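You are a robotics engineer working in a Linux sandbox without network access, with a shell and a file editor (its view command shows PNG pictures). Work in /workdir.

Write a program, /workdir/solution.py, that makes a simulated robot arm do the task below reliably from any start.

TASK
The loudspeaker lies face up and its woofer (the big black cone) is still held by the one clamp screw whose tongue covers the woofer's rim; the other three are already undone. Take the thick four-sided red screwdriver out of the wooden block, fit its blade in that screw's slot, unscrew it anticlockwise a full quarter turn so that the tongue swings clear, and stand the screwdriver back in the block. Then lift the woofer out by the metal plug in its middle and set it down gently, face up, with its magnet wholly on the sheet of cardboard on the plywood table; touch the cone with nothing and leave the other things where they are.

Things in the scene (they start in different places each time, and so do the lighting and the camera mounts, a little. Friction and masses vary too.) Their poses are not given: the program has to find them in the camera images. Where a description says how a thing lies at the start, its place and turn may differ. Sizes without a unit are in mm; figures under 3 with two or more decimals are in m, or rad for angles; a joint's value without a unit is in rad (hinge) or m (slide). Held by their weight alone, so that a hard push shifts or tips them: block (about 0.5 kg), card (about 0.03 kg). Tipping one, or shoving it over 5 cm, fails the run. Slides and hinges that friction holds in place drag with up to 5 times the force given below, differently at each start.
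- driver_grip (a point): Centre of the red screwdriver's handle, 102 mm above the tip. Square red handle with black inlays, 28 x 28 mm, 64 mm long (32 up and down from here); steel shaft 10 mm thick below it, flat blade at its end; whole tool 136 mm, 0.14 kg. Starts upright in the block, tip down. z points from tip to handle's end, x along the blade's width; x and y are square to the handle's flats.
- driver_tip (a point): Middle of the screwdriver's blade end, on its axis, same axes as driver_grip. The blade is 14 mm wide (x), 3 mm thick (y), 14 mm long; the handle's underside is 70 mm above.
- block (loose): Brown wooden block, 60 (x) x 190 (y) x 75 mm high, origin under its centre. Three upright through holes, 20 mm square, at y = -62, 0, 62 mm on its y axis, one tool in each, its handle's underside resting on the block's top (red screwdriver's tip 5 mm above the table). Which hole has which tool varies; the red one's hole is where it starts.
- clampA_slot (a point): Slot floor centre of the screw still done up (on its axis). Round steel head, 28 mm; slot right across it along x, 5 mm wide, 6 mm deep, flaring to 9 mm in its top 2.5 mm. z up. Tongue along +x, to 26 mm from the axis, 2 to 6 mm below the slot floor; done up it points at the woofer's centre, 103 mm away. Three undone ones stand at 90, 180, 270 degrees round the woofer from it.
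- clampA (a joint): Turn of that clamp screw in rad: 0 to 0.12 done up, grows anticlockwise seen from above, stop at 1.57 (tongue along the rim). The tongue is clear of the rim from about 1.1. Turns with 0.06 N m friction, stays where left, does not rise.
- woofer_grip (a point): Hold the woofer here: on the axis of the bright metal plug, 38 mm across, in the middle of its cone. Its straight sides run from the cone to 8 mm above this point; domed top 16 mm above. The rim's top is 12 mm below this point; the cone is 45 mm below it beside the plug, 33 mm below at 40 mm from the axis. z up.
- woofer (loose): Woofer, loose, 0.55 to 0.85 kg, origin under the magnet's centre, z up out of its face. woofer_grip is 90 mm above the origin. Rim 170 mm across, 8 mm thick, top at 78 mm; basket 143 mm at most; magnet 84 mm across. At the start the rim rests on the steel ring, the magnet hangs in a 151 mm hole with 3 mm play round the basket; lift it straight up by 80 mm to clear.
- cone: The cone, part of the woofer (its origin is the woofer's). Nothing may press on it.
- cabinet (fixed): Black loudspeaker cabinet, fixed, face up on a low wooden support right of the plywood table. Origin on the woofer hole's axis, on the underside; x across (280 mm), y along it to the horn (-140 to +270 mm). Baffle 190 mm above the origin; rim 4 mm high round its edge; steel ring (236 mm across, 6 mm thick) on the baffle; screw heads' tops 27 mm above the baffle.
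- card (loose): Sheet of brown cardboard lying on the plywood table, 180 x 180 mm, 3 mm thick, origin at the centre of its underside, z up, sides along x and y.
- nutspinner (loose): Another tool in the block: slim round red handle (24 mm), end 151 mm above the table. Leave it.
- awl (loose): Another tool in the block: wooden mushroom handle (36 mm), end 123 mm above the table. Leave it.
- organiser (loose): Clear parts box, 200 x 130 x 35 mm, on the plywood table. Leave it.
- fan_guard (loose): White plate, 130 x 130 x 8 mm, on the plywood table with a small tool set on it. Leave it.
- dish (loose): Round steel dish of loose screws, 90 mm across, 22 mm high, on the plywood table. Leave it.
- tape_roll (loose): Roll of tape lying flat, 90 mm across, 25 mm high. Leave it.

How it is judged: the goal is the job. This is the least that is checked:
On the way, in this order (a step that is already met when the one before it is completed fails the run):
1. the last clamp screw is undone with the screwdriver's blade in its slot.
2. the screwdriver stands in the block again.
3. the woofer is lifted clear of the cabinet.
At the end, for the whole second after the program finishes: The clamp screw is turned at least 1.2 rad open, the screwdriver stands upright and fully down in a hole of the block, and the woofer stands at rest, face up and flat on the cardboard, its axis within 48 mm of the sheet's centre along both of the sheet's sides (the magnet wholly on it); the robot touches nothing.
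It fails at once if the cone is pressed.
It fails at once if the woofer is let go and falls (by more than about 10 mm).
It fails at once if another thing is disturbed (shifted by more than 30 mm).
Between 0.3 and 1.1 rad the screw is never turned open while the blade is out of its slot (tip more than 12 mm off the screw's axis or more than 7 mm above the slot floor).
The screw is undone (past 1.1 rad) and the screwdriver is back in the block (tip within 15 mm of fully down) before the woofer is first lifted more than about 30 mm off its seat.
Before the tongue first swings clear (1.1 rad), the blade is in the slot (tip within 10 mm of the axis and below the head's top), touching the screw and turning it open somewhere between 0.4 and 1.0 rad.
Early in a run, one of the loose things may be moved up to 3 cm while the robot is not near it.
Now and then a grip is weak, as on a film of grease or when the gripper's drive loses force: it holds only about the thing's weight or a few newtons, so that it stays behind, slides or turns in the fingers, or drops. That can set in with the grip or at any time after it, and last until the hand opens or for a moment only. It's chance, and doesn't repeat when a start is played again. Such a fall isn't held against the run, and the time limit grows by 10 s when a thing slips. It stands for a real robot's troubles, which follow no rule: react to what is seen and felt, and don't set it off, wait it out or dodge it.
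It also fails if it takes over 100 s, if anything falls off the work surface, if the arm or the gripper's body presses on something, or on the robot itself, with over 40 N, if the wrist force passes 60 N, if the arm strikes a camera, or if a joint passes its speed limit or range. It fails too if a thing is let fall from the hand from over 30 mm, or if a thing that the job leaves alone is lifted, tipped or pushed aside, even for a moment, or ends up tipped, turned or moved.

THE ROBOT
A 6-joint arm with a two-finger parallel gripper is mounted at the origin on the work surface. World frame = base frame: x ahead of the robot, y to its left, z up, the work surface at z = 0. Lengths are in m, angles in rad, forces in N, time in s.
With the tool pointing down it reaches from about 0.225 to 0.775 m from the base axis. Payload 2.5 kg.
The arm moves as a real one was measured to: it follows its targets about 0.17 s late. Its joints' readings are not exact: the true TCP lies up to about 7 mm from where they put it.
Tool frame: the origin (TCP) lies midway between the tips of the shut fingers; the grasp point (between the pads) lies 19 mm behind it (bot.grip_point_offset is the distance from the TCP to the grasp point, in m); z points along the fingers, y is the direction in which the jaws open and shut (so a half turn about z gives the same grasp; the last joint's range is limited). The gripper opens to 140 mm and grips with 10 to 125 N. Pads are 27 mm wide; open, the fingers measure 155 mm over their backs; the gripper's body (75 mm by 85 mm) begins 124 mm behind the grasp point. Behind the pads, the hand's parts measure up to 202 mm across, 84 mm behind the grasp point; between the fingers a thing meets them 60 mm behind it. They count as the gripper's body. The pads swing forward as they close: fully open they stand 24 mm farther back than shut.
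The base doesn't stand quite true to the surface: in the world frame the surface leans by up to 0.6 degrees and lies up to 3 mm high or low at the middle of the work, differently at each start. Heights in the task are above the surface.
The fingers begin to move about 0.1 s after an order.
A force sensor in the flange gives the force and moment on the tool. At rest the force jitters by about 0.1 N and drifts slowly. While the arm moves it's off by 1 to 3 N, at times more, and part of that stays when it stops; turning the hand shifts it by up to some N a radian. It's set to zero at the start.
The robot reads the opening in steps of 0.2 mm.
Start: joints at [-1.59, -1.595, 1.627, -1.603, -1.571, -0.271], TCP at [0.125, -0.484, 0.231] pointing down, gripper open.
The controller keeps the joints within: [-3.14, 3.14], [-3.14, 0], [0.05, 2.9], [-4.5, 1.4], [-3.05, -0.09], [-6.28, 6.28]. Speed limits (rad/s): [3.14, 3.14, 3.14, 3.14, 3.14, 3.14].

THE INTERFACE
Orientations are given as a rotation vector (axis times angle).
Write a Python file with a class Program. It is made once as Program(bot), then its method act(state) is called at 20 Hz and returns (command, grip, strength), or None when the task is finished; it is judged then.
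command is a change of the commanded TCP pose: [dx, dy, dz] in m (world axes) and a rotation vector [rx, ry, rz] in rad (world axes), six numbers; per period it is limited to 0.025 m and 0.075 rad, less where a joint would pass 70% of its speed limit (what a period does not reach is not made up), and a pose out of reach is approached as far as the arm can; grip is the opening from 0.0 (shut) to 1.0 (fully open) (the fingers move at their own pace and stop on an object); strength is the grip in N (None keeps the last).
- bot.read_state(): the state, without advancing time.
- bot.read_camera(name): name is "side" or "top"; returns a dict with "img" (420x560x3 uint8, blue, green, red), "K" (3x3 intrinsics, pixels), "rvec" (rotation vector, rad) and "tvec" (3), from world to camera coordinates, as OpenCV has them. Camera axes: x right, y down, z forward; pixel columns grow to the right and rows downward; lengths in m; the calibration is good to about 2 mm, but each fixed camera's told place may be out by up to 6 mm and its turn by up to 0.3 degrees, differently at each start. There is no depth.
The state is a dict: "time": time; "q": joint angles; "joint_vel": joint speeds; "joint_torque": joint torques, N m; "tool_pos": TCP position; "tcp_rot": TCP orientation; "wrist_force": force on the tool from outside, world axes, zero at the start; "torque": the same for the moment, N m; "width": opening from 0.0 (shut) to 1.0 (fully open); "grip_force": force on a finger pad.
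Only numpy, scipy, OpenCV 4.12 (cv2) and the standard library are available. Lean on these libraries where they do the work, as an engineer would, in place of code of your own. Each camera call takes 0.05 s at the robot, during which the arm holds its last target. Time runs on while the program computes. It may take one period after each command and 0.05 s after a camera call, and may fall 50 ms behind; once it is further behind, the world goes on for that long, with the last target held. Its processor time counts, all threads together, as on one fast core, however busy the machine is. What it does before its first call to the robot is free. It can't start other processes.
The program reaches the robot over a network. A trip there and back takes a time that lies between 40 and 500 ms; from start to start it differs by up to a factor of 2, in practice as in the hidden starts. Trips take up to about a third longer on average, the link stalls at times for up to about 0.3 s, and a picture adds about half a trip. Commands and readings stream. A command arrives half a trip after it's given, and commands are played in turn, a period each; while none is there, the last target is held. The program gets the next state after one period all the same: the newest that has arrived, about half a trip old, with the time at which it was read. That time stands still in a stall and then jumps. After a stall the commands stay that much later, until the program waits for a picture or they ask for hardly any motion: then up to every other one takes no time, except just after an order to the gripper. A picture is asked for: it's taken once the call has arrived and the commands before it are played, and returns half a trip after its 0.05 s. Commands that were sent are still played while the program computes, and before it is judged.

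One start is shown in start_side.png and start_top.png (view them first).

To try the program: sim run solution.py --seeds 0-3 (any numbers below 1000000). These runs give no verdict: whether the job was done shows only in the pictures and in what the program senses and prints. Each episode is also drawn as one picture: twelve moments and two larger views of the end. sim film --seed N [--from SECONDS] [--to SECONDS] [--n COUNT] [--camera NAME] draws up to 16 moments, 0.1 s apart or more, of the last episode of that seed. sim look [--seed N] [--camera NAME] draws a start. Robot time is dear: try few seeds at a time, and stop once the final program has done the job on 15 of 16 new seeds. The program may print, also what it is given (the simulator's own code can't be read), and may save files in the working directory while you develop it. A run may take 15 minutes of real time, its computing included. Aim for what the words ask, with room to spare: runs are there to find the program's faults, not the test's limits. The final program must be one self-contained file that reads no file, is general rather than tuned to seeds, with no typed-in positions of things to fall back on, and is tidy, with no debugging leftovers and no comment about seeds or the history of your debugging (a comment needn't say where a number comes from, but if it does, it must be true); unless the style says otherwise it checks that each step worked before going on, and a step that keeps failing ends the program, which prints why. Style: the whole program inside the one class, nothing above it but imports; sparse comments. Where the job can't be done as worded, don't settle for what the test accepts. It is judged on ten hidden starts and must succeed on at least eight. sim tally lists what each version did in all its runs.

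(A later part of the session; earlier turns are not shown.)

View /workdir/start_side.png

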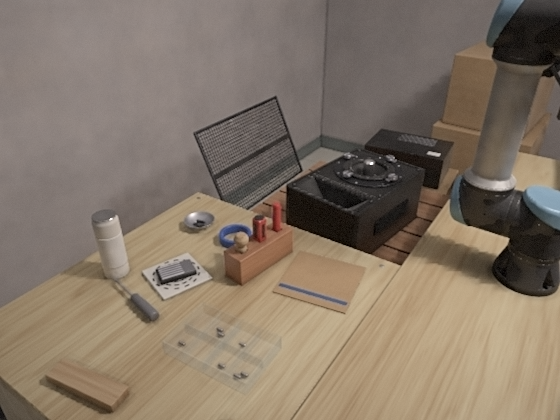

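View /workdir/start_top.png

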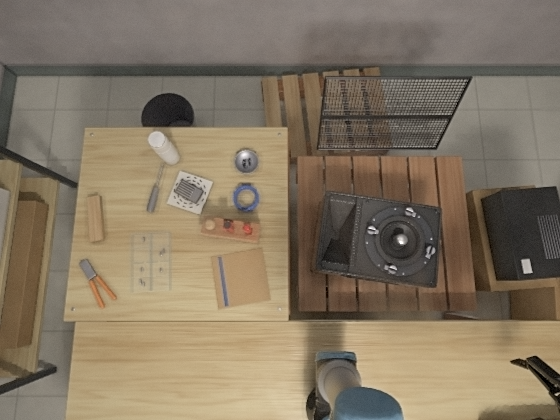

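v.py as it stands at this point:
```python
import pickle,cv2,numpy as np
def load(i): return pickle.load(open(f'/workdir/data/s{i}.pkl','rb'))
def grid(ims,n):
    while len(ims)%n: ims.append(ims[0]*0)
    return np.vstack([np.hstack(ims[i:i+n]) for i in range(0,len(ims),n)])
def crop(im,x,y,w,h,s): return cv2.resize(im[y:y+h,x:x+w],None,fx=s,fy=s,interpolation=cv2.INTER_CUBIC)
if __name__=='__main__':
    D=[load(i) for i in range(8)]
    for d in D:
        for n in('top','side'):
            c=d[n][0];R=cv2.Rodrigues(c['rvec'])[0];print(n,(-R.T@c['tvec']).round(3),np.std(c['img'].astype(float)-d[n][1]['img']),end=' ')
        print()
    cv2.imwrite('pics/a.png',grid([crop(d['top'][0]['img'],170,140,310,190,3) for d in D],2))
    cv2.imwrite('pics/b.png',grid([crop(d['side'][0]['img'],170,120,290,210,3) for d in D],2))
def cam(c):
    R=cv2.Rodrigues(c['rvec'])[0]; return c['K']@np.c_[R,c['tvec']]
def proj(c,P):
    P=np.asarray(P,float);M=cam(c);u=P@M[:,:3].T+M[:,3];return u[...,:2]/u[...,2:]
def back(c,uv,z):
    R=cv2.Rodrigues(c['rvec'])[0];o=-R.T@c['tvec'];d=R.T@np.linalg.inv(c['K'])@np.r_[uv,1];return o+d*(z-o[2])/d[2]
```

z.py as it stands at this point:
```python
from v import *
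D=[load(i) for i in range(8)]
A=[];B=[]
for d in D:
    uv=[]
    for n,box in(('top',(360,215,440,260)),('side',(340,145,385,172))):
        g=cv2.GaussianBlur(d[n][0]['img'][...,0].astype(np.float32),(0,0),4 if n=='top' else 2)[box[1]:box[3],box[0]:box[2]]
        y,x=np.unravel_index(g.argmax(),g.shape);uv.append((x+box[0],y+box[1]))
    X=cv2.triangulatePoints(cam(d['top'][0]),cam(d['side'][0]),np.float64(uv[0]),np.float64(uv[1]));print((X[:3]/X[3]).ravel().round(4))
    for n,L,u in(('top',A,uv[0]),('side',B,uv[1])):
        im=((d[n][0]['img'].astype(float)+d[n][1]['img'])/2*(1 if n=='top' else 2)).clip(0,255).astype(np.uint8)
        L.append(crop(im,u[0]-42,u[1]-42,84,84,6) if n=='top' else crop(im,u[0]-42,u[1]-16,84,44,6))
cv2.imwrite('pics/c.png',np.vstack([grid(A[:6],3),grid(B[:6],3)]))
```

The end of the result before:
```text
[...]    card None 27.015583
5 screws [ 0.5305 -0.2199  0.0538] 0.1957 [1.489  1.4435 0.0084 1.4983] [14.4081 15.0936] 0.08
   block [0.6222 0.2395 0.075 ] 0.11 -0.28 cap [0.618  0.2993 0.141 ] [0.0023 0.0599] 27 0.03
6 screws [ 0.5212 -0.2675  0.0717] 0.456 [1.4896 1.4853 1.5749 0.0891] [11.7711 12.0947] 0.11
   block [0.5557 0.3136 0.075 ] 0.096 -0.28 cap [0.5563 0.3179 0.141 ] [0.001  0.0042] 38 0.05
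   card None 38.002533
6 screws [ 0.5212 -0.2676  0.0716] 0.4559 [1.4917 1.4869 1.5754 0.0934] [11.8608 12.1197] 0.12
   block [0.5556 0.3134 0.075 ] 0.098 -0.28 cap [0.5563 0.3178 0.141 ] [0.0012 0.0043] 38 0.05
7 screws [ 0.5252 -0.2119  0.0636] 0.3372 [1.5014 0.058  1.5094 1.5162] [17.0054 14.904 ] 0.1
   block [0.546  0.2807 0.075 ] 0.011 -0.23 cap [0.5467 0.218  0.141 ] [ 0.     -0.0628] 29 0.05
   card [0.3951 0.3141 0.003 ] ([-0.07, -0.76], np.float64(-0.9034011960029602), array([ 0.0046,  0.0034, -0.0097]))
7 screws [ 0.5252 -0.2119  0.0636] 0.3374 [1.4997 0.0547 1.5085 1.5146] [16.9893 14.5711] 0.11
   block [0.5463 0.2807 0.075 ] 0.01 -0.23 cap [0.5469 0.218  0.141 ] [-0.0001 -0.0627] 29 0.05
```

```bash
cd /workdir; cat > p_exp.py <<'E'
    def __init__(self, bot):
        self.bot = bot
        self.state = bot.read_state()
        self.pos = np.array(self.state["tool_pos"])
        R = Rotation.from_rotvec(self.state["tcp_rot"]).as_matrix()
        self.yaw = np.arctan2(R[1,0], R[0,0]); print(R[:,2])
        self.opening, self.strength = 0.14, 20
        self.job = self.run()
        self.log=[]; self.shots=[]; self.tag=''

    def act(self, state):
        self.state = state
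        self.log.append(dict(state, cmd=self.pos.copy(), yaw=self.yaw, tag=self.tag, op=self.opening))
        c = next(self.job, None)
        if c is None:
            import pickle
            pickle.dump((self.log,self.shots),open('/workdir/data/e_%s.pkl'%self.name,'wb')); print(self.name)
            return None
        return c, self.opening/0.14, self.strength

    def step(self, pos, yaw):
        c = np.r_[pos-self.pos, 0,0, yaw-self.yaw]
        self.pos, self.yaw = np.array(pos), yaw
        return c
    def wait(self, t):
        for _ in range(round(t/self.DT)): yield np.zeros(6)
    def move(self, pos, yaw=None, speed=0.45):
        yaw = self.yaw if yaw is None else yaw
        p0,y0=self.pos,self.yaw; d=np.linalg.norm(pos-p0)
        T=max(1.57*d/speed, 1.57*abs(yaw-y0)/1.4, (4.9*d/1.5)**.5, .1); n=int(np.ceil(T/self.DT))
        for i in range(1,n+1):
            s=.5-.5*np.cos(np.pi*i/n); yield self.step(p0+(pos-p0)*s,y0+(yaw-y0)*s)
    def snap(self, tag):
        yield from self.wait(.4)
        self.shots.append((tag,self.look('top'),self.look('side'),self.pos.copy(),self.yaw,self.bot.read_state()))
    def run(self):
        s=self.look('top'); self.name='%d'%(s['eye'][0]*1e4)
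        yield from self.snap('start')
        c,b,o=self.find_screws(s); bl,h=self.find_block(s); cap=self.find_cap(s,bl,h)
        Z=np.array([0,0,1.])
        self.opening=0
        yield from self.move(np.array([.45,-.2,.23]), h-np.pi/2)
        yield from self.move(cap+Z*.05)
        yield from self.snap('shut')
        self.opening=.07
        yield from self.wait(.6)
        yield from self.snap('open')
        g=cap*[1,1,0]+Z*(0.107-0.0188+0.003)
        self.tag='down'
        yield from self.move(g,speed=.1)
        yield from self.snap('around')
        self.tag='close';self.opening=0;self.strength=60
        yield from self.wait(1.5)
        yield from self.snap('held')
        self.tag='lift'
        yield from self.move(g+Z*.17,speed=.15)
        yield from self.snap('lifted')
        yield from self.move(self.pos,self.yaw+.6)
        yield from self.snap('lifted2')
        yield from self.move(self.pos,self.yaw-1.57)
        yield from self.snap('lifted3')
        k=o.argmin(); head=c+.103*self.unit(b[k]); y=self.yaw+self.wrap(b[k]+o[k]+np.pi/2-self.yaw,np.pi)
        self.tag='carry'
        yield from self.move(head*[1,1,0]+Z*.24,y)
        yield from self.move(head+Z*(.086+.02))
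        yield from self.snap('over')
        self.tag='probe'
        f0=self.state['wrist_force']
        for i in range(200):
            if self.state['wrist_force'][2]-f0[2]>4: break
            yield self.step(self.pos-Z*.00025,self.yaw)
        yield from self.wait(.6)
        yield from self.snap('touch')
        self.tag='up'
        yield from self.move(self.pos+Z*.005,speed=.005)
        yield from self.move(self.pos+Z*.02,self.yaw+1.57)
        yield from self.snap('over2')
E
cat p_head.py p_vision.py p_exp.py > exp.py; time sim run exp.py --seeds 1-2
```

```text
seed 1: ran (36.48 s, 0.16 s of it while the program computed)
  peaks (forces smoothed over 0.04 s; joint_speed as a share of its limit): {'wrist_N': 20.89, 'joint_speed': 0.43}
  printed:
    [-3.97817218e-06 -1.55985878e-05 -1.00000000e+00]
    3948
seed 2: ran (32.85 s, 0.2 s of it while the program computed)
  peaks (forces smoothed over 0.04 s; joint_speed as a share of its limit): {'wrist_N': 18.62, 'joint_speed': 0.59}
  printed:
    [-1.52740497e-05  2.06284113e-05 -1.00000000e+00]
    3938
seed 1 drawn, picture: /workdir/pics/film_10_1.png
seed 2 drawn, picture: /workdir/pics/film_10_2.png
2 run

real	1m3.329s
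user	0m0.042s
sys	0m0.004s
```

```bash
cd /workdir; python3 -c "import matplotlib" ; cat > z.py <<'E'
from v import *
import sys
np.set_printoptions(precision=4,suppress=True,linewidth=200)
def pr(s,p): h=s['P']@np.r_[p,1];return h[:2]/h[2]
A=[]
for nm in('3948','3938'):
  log,shots=pickle.load(open(f'data/e_{nm}.pkl','rb'))
  for tag,t,s,p,y,st in shots[1:]:
    for sh in ([s,t] if tag in('over','over2','lifted') else [s]):
        if tag in('touch',) or tag=='around':continue
        u=pr(sh,p-[0,0,.02]).astype(int)
        im=crop((sh['img']*1.3).clip(0,255).astype(np.uint8),u[0]-32,u[1]-45,64,90,5)
        q=(pr(sh,p)-u+[32,45]+.5)*5;cv2.circle(im,q.astype(int),2,(0,255,0),-1)
        cv2.putText(im,tag,(5,20),0,.7,(0,255,255),2);A.append(im)
cv2.imwrite('pics/c.png',grid(A,6))
for l in log:
    if l['tag'] in('close','up') or l['tag']=='probe' and l['wrist_force'][2]>-0.5: print(l['tag'],round(l['time'],3),l['cmd'][2].round(4),l['tool_pos'],l['wrist_force'].round(1),l['torque'].round(3),round(l['width']*140,1),round(l['grip_force'],1))
E
python3 z.py | head -130
```

View /workdir/pics/c.png

```text
close 9.075 0.0912 [0.5822 0.1967 0.0912] [-0.3 -0.5  0.4] [ 0.021 -0.03   0.01 ] 69.9 0.0
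close 9.133 0.0912 [0.5822 0.1967 0.0912] [-0.  -0.6 -0. ] [ 0.035 -0.021  0.012] 69.9 0.0
close 9.208 0.0912 [0.5822 0.1967 0.0912] [ 0.  -0.7  0.2] [ 0.03  -0.021  0.017] 69.9 0.0
close 9.25 0.0912 [0.5822 0.1967 0.0912] [ 0.1 -0.7  0.1] [ 0.028 -0.03   0.   ] 69.9 0.0
close 9.308 0.0912 [0.5822 0.1967 0.0912] [ 0.2 -0.4  0. ] [ 0.027 -0.024  0.01 ] 62.1 0.0
close 9.35 0.0912 [0.5822 0.1967 0.0912] [ 0.2 -0.4 -0.1] [ 0.031 -0.031 -0.003] 51.8 0.0
close 9.383 0.0912 [0.5822 0.1967 0.0912] [-0.3 -0.8  0.2] [ 0.02  -0.028  0.009] 43.4 0.0
close 9.433 0.0912 [0.5822 0.1967 0.0912] [-1.6 -1.9 -0.1] [-0.312  0.294  0.009] 31.0 0.1
close 9.5 0.0912 [0.5823 0.1967 0.0914] [ 0.4 -0.4  1.2] [ 0.02  -0.123 -0.002] 27.0 58.8
close 9.558 0.0912 [0.5824 0.1967 0.0914] [ 0.1 -0.7  1.6] [ 0.024 -0.116  0.008] 27.0 58.8
close 9.608 0.0912 [0.5824 0.1967 0.0914] [ 0.1 -0.3  1.7] [ 0.021 -0.119  0.001] 27.0 58.8
close 9.617 0.0912 [0.5824 0.1967 0.0914] [ 0.1 -0.5  1.4] [ 0.019 -0.117  0.006] 27.0 58.8
close 9.617 0.0912 [0.5824 0.1967 0.0914] [ 0.1 -0.5  1.4] [ 0.019 -0.117  0.006] 27.0 58.8
close 9.725 0.0912 [0.5824 0.1967 0.0914] [ 0.  -0.8  1.2] [ 0.029 -0.113  0.015] 27.0 58.8
close 9.792 0.0912 [0.5824 0.1967 0.0914] [ 0.2 -0.6  1.9] [ 0.03  -0.122  0.014] 27.0 58.8
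close 9.85 0.0912 [0.5823 0.1967 0.0914] [ 0.  -0.8  1.6] [ 0.029 -0.122  0.008] 27.0 58.8
close 9.908 0.0912 [0.5824 0.1967 0.0914] [-0.  -0.8  1.7] [ 0.02  -0.116  0.009] 27.0 58.8
close 9.95 0.0912 [0.5824 0.1967 0.0914] [ 0.  -0.3  1.4] [ 0.035 -0.123  0.005] 27.0 58.8
close 9.992 0.0912 [0.5824 0.1967 0.0914] [ 0.1 -0.5  1.5] [ 0.028 -0.113  0.015] 27.0 58.8
close 10.042 0.0912 [0.5824 0.1967 0.0914] [-0.1 -0.4  1.7] [ 0.032 -0.12   0.004] 27.0 58.8
close 10.092 0.0912 [0.5824 0.1967 0.0914] [ 0.1 -0.8  1.7] [ 0.031 -0.129  0.004] 27.0 58.8
close 10.15 0.0912 [0.5824 0.1967 0.0914] [ 0.1 -0.7  1.5] [ 0.017 -0.115  0.01 ] 27.0 58.8
close 10.208 0.0912 [0.5824 0.1967 0.0914] [-0.1 -0.6  1.5] [ 0.042 -0.116  0.005] 27.0 58.8
close 10.242 0.0912 [0.5823 0.1967 0.0914] [ 0.2 -0.5  1.7] [ 0.029 -0.121  0.009] 27.0 58.8
close 10.308 0.0912 [0.5823 0.1967 0.0914] [ 0.1 -0.5  1.6] [ 0.028 -0.119  0.011] 27.0 58.8
close 10.35 0.0912 [0.5824 0.1967 0.0914] [-0.2 -0.6  1.5] [ 0.032 -0.131  0.021] 27.0 58.8
close 10.408 0.0912 [0.5824 0.1967 0.0914] [ 0.1 -0.4  1.8] [ 0.033 -0.121  0.003] 27.0 58.8
close 10.45 0.0912 [0.5824 0.1967 0.0914] [-0.  -0.5  1.4] [ 0.026 -0.122  0.012] 27.0 58.8
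close 10.508 0.0912 [0.5824 0.1967 0.0914] [ 0.2 -0.6  1.7] [ 0.022 -0.124  0.003] 27.0 58.8
close 10.55 0.0912 [0.5824 0.1967 0.0914] [ 0.1 -0.4  1.4] [ 0.041 -0.111  0.014] 27.0 58.8
close 10.608 0.0912 [0.5824 0.1967 0.0914] [ 0.1 -0.7  1.5] [ 0.03  -0.124  0.001] 27.0 58.8
close 10.642 0.0912 [0.5824 0.1967 0.0914] [ 0.  -0.6  1.8] [ 0.026 -0.12   0.014] 27.0 58.8
close 10.708 0.0912 [0.5824 0.1967 0.0914] [ 0.3 -0.6  1.4] [ 0.033 -0.124  0.   ] 27.0 58.8
close 10.75 0.0912 [0.5824 0.1967 0.0914] [ 0.1 -0.5  1.2] [ 0.031 -0.131  0.007] 27.0 58.8
close 10.808 0.0912 [0.5824 0.1967 0.0914] [ 0.1 -0.2  1.6] [ 0.021 -0.122  0.013] 27.0 58.8
close 10.858 0.0912 [0.5824 0.1967 0.0914] [-0.1 -0.4  1.7] [ 0.022 -0.13   0.011] 27.0 58.8
close 10.892 0.0912 [0.5824 0.1967 0.0914] [ 0.3 -0.8  1.7] [ 0.026 -0.13   0.004] 27.0 58.8
close 10.942 0.0912 [0.5824 0.1967 0.0914] [-0.  -0.6  1.5] [ 0.033 -0.121  0.011] 27.0 58.8
probe 25.608 0.1472 [ 0.4158 -0.2886  0.1489] [-0.7  0.1  2.7] [0.136 0.19  0.013] 27.0 58.9
probe 25.642 0.1472 [ 0.4159 -0.2887  0.1489] [-1.   0.4  4.5] [0.275 0.33  0.009] 27.0 59.2
probe 25.708 0.1472 [ 0.4159 -0.2888  0.1488] [-1.6  0.8  8.3] [0.528 0.616 0.003] 27.0 59.6
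probe 25.742 0.1472 [ 0.4159 -0.2888  0.1487] [-1.8  1.2 10.3] [0.643 0.743 0.008] 27.0 59.8
probe 25.808 0.1472 [ 0.416  -0.2889  0.1486] [-1.9  1.3 12.9] [0.712 0.786 0.004] 27.0 60.0
probe 25.858 0.1472 [ 0.4161 -0.289   0.1486] [-2.1  1.5 15.4] [0.909 0.996 0.003] 27.0 60.4
probe 25.892 0.1472 [ 0.4161 -0.289   0.1485] [-2.4  2.1 16.6] [0.993 1.092 0.009] 27.0 60.5
probe 25.95 0.1472 [ 0.4161 -0.2891  0.1485] [-2.6  2.3 17.5] [1.098 1.208 0.018] 27.0 60.6
probe 26.008 0.1472 [ 0.4161 -0.2891  0.1485] [-2.9  2.2 18. ] [1.145 1.257 0.019] 27.0 60.7
probe 26.058 0.1472 [ 0.4161 -0.2891  0.1485] [-2.8  2.4 18.5] [1.16  1.288 0.023] 27.0 60.7
probe 26.108 0.1472 [ 0.4161 -0.2891  0.1485] [-3.3  2.1 18.4] [1.163 1.23  0.012] 27.0 60.8
probe 26.133 0.1472 [ 0.4162 -0.2891  0.1485] [-1.6  1.7 16.9] [0.812 0.686 0.005] 27.0 60.6
probe 26.2 0.1472 [ 0.4163 -0.2892  0.1485] [-1.6  1.1 17.3] [ 0.806  0.744 -0.008] 27.0 60.6
probe 26.25 0.1472 [ 0.4163 -0.2892  0.1485] [-1.7  1.3 17.4] [0.812 0.764 0.02 ] 27.0 60.6
probe 26.292 0.1472 [ 0.4163 -0.2892  0.1485] [-1.7  1.4 17.5] [0.813 0.758 0.01 ] 27.0 60.6
probe 26.358 0.1472 [ 0.4163 -0.2892  0.1485] [-1.5  1.4 17.5] [0.812 0.763 0.018] 27.0 60.6
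probe 26.367 0.1472 [ 0.4163 -0.2892  0.1485] [-1.7  1.2 17.1] [0.82  0.758 0.015] 27.0 60.6
probe 26.367 0.1472 [ 0.4163 -0.2892  0.1485] [-1.7  1.2 17.1] [0.82  0.758 0.015] 27.0 60.6
probe 26.367 0.1472 [ 0.4163 -0.2892  0.1485] [-1.7  1.2 17.1] [0.82  0.758 0.015] 27.0 60.6
probe 26.558 0.1472 [ 0.4163 -0.2892  0.1485] [-1.7  1.3 17.5] [0.825 0.76  0.012] 27.0 60.6
probe 26.592 0.1472 [ 0.4163 -0.2892  0.1485] [-1.6  1.4 17.5] [0.815 0.764 0.012] 27.0 60.6
up 27.117 0.1473 [ 0.4163 -0.2892  0.1485] [-1.8  1.2 17.5] [0.812 0.765 0.003] 27.0 60.6
up 27.158 0.1473 [ 0.4163 -0.2892  0.1485] [-1.6  1.4 17.4] [0.82  0.757 0.009] 27.0 60.6
up 27.217 0.1474 [ 0.4163 -0.2892  0.1485] [-1.8  1.4 17.2] [0.823 0.746 0.003] 27.0 60.6
up 27.267 0.1474 [ 0.4163 -0.2892  0.1485] [-1.8  1.2 17.4] [0.823 0.764 0.001] 27.0 60.6
up 27.317 0.1475 [ 0.4163 -0.2892  0.1485] [-1.5  1.2 17.4] [0.812 0.753 0.008] 27.0 60.6
up 27.375 0.1477 [ 0.4163 -0.2892  0.1485] [-1.8  1.  16.8] [0.796 0.722 0.018] 27.0 60.6
up 27.425 0.1478 [ 0.4163 -0.2892  0.1485] [-1.5  1.1 16.3] [0.775 0.708 0.013] 27.0 60.6
up 27.467 0.148 [ 0.4163 -0.2891  0.1485] [-1.5  0.8 16.1] [0.748 0.659 0.012] 27.0 60.5
up 27.517 0.1482 [ 0.4162 -0.2891  0.1486] [-1.2  1.  14.9] [0.688 0.592 0.005] 27.0 60.4
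up 27.55 0.1484 [ 0.4162 -0.2891  0.1486] [-1.4  0.8 14.5] [0.647 0.548 0.007] 27.0 60.3
up 27.6 0.1486 [ 0.4162 -0.2891  0.1486] [-1.   0.6 13.1] [0.562 0.46  0.011] 27.0 60.1
up 27.675 0.1488 [ 0.4162 -0.289   0.1487] [-0.4  0.2 11. ] [0.431 0.299 0.013] 27.0 59.9
up 27.717 0.149 [ 0.4162 -0.289   0.1487] [-0.4  0.5  9.6] [0.334 0.194 0.005] 27.0 59.7
up 27.767 0.1493 [ 0.4161 -0.2889  0.1488] [-0.3 -0.1  7.2] [0.229 0.083 0.005] 27.0 59.5
up 27.817 0.1495 [ 0.4161 -0.2889  0.1488] [ 0.5 -0.1  5.4] [ 0.115 -0.053 -0.004] 27.0 59.3
up 27.875 0.1497 [ 0.4161 -0.2888  0.1489] [ 0.5 -0.6  3.2] [-0.016 -0.183 -0.002] 27.0 59.0
up 27.917 0.15 [ 0.416  -0.2888  0.1489] [ 0.1 -0.6  1.4] [-0.096 -0.156  0.008] 27.0 58.9
up 27.958 0.1502 [ 0.4159 -0.2887  0.149 ] [ 0.3 -0.3 -0.2] [-0.063 -0.07   0.017] 27.0 58.9
up 28.025 0.1505 [ 0.4158 -0.2886  0.1491] [ 0.2 -0.1 -1.2] [ 0.005 -0.008 -0.002] 27.0 58.7
up 28.075 0.1507 [ 0.4158 -0.2886  0.1492] [ 0.2 -0.  -1.2] [ 0.016 -0.02   0.001] 27.0 58.7
up 28.125 0.1509 [ 0.4158 -0.2886  0.1495] [ 0.  -0.  -1.5] [-0.005 -0.015  0.008] 27.0 58.7
up 28.175 0.1511 [ 0.4158 -0.2886  0.1497] [ 0.3 -0.2 -1.5] [-0.005 -0.029  0.005] 27.0 58.7
up 28.225 0.1513 [ 0.4158 -0.2886  0.1499] [ 0.5 -0.2 -1.1] [ 0.002 -0.009 -0.004] 27.0 58.7
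up 28.267 0.1515 [ 0.4158 -0.2886  0.1501] [-0.2 -0.  -1.4] [-0.006 -0.016 -0.004] 27.0 58.7
up 28.317 0.1517 [ 0.4158 -0.2886  0.1504] [-0.  -0.2 -1.3] [-0.009 -0.021 -0.001] 27.0 58.7
up 28.358 0.1518 [ 0.4158 -0.2886  0.1506] [-0.1 -0.1 -1.5] [-0.011 -0.015  0.002] 27.0 58.7
up 28.358 0.152 [ 0.4158 -0.2886  0.1506] [-0.1 -0.1 -1.5] [-0.011 -0.015  0.002] 27.0 58.7
up 28.475 0.1521 [ 0.4158 -0.2886  0.1511] [ 0.5 -0.2 -1.4] [ 0.    -0.025  0.009] 27.0 58.7
up 28.525 0.1521 [ 0.4158 -0.2886  0.1512] [ 0.1 -0.4 -1.3] [-0.002 -0.036  0.008] 27.0 58.7
up 28.575 0.1522 [ 0.4158 -0.2886  0.1514] [ 0.  -0.4 -1.2] [ 0.001 -0.008  0.006] 27.0 58.7
up 28.617 0.1522 [ 0.4158 -0.2886  0.1515] [ 0.4 -0.3 -1.5] [-0.006 -0.014 -0.003] 27.0 58.7
up 28.675 0.1522 [ 0.4158 -0.2886  0.1517] [ 0.3 -0.5 -1.2] [-0.004 -0.018  0.007] 27.0 58.7
up 28.725 0.1523 [ 0.4158 -0.2886  0.1518] [ 0.3 -0.3 -1.1] [ 0.    -0.026 -0.002] 27.0 58.7
up 28.775 0.1524 [ 0.4158 -0.2886  0.1519] [ 0.  -0.3 -1.5] [-0.011 -0.025  0.005] 27.0 58.7
up 28.825 0.1526 [ 0.4158 -0.2886  0.152 ] [ 0.3 -0.4 -1.5] [ 0.003 -0.022  0.007] 27.0 58.7
up 28.867 0.1529 [ 0.4158 -0.2886  0.1521] [ 0.7 -0.3 -1.4] [ 0.003 -0.015 -0.002] 27.0 58.7
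up 28.925 0.1532 [ 0.4158 -0.2886  0.1521] [ 0.4  0.1 -1.5] [ 0.    -0.013 -0.001] 27.0 58.7
up 28.975 0.1536 [ 0.4158 -0.2886  0.1522] [ 0.5 -0.3 -1.5] [-0.007 -0.025  0.006] 27.0 58.7
up 29.017 0.1541 [ 0.4158 -0.2886  0.1522] [-0.2 -0.1 -1.8] [ 0.003 -0.013 -0.002] 27.0 58.7
up 29.075 0.1546 [ 0.4158 -0.2886  0.1524] [ 0.3 -0.5 -1.5] [-0.004 -0.015  0.002] 27.0 58.7
up 29.092 0.1552 [ 0.4158 -0.2886  0.1525] [-0.1 -0.3 -2. ] [ 0.003 -0.022 -0.001] 27.0 58.6
up 29.175 0.1558 [ 0.4158 -0.2886  0.1529] [-0.1 -0.2 -1.4] [ 0.008 -0.027 -0.005] 27.0 58.6
up 29.225 0.1565 [ 0.4158 -0.2886  0.1533] [-0.1 -0.8 -1.2] [-0.001 -0.025  0.001] 27.0 58.6
up 29.258 0.1572 [ 0.4158 -0.2886  0.1535] [-0.1  0.1 -1.2] [-0.005 -0.023 -0.001] 27.0 58.6
up 29.325 0.158 [ 0.4158 -0.2886  0.1542] [ 0.5  0.  -2.1] [ 0.006 -0.018 -0.011] 27.0 58.6
up 29.375 0.1588 [ 0.4158 -0.2886  0.1547] [ 0.6  0.3 -1. ] [ 0.002 -0.023 -0.001] 27.0 58.6
up 29.417 0.1597 [ 0.4158 -0.2886  0.1552] [ 0.4 -0.1 -1.6] [-0.005 -0.023 -0.009] 27.0 58.6
up 29.475 0.1605 [ 0.4158 -0.2886  0.1559] [ 0.9  0.4 -1.5] [-0.002 -0.014 -0.001] 27.0 58.5
up 29.508 0.1614 [ 0.4158 -0.2886  0.1564] [ 0.3  0.7 -1.4] [-0.    -0.014  0.   ] 27.0 58.5
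up 29.575 0.1622 [ 0.4158 -0.2886  0.1574] [ 0.5  0.2 -1.7] [-0.005 -0.036 -0.001] 27.0 58.5
up 29.625 0.1631 [ 0.4158 -0.2886  0.1581] [ 0.2 -0.6 -1.8] [-0.001 -0.034 -0.012] 27.0 58.5
up 29.675 0.164 [ 0.4158 -0.2886  0.1589] [-0.3  0.5 -1.3] [-0.003 -0.031 -0.001] 27.0 58.5
up 29.7 0.1648 [ 0.4158 -0.2886  0.1594] [ 0.2  1.1 -1.6] [ 0.003 -0.02  -0.009] 27.0 58.5
up 29.775 0.1657 [ 0.4158 -0.2886  0.1606] [-0.2  1.  -1.9] [-0.002 -0.02  -0.004] 27.0 58.5
up 29.817 0.1665 [ 0.4158 -0.2886  0.1613] [-0.1  1.  -2.2] [ 0.001 -0.03  -0.014] 27.0 58.5
up 29.867 0.1672 [ 0.4158 -0.2886  0.1622] [-0.4  0.4 -2.1] [-0.004 -0.036 -0.014] 27.0 58.5
up 29.9 0.168 [ 0.4158 -0.2886  0.1628] [-0.5  0.7 -2. ] [-0.008 -0.036 -0.012] 27.0 58.5
up 29.958 0.1687 [ 0.4158 -0.2886  0.1638] [-0.6  0.2 -1.8] [-0.007 -0.031 -0.017] 27.0 58.5
up 30.025 0.1693 [ 0.4158 -0.2886  0.1649] [-0.3  0.4 -1.9] [-0.003 -0.03  -0.008] 27.0 58.5
up 30.075 0.1699 [ 0.4158 -0.2886  0.1657] [ 0.2  0.6 -2.4] [-0.002 -0.025 -0.003] 27.0 58.5
up 30.108 0.1704 [ 0.4158 -0.2886  0.1662] [-0.1  1.  -1.7] [-0.006 -0.026 -0.002] 27.0 58.5
up 30.167 0.1709 [ 0.4158 -0.2886  0.1671] [-0.8  1.9 -1.2] [-0.006 -0.03  -0.001] 27.0 58.5
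up 30.217 0.1713 [ 0.4158 -0.2886  0.1678] [-0.6  2.  -1.8] [-0.003 -0.032 -0.002] 27.0 58.5
up 30.275 0.1716 [ 0.4158 -0.2886  0.1686] [-0.4  1.2 -1.5] [-0.001 -0.016 -0.   ] 27.0 58.5
up 30.325 0.1719 [ 0.4158 -0.2886  0.1693] [ 0.1  1.4 -1.3] [-0.018 -0.03  -0.008] 27.0 58.5
up 30.375 0.1721 [ 0.4158 -0.2886  0.1698] [-0.4  1.2 -2. ] [-0.016 -0.023 -0.006] 27.0 58.5
up 30.425 0.1722 [ 0.4158 -0.2886  0.1703] [-0.3  1.8 -1.5] [-0.004 -0.023 -0.006] 27.0 58.5
up 30.475 0.1722 [ 0.4158 -0.2886  0.1708] [-0.7  1.2 -1.4] [-0.012 -0.026 -0.014] 27.0 58.5
up 30.517 0.1722 [ 0.4158 -0.2886  0.1711] [-0.4  1.9 -1.5] [-0.009 -0.023 -0.002] 27.0 58.5
up 30.575 0.1722 [ 0.4158 -0.2886  0.1715] [-0.3  1.4 -1.6] [-0.007 -0.027  0.008] 27.0 58.5
up 30.617 0.1722 [ 0.4158 -0.2886  0.1717] [-1.1  1.8 -1.8] [-0.01  -0.026 -0.012] 27.0 58.5
Traceback (most recent call last):
  File "<string>", line 1, in <module>
    import matplotlib
ModuleNotFoundError: No module named 'matplotlib'
```

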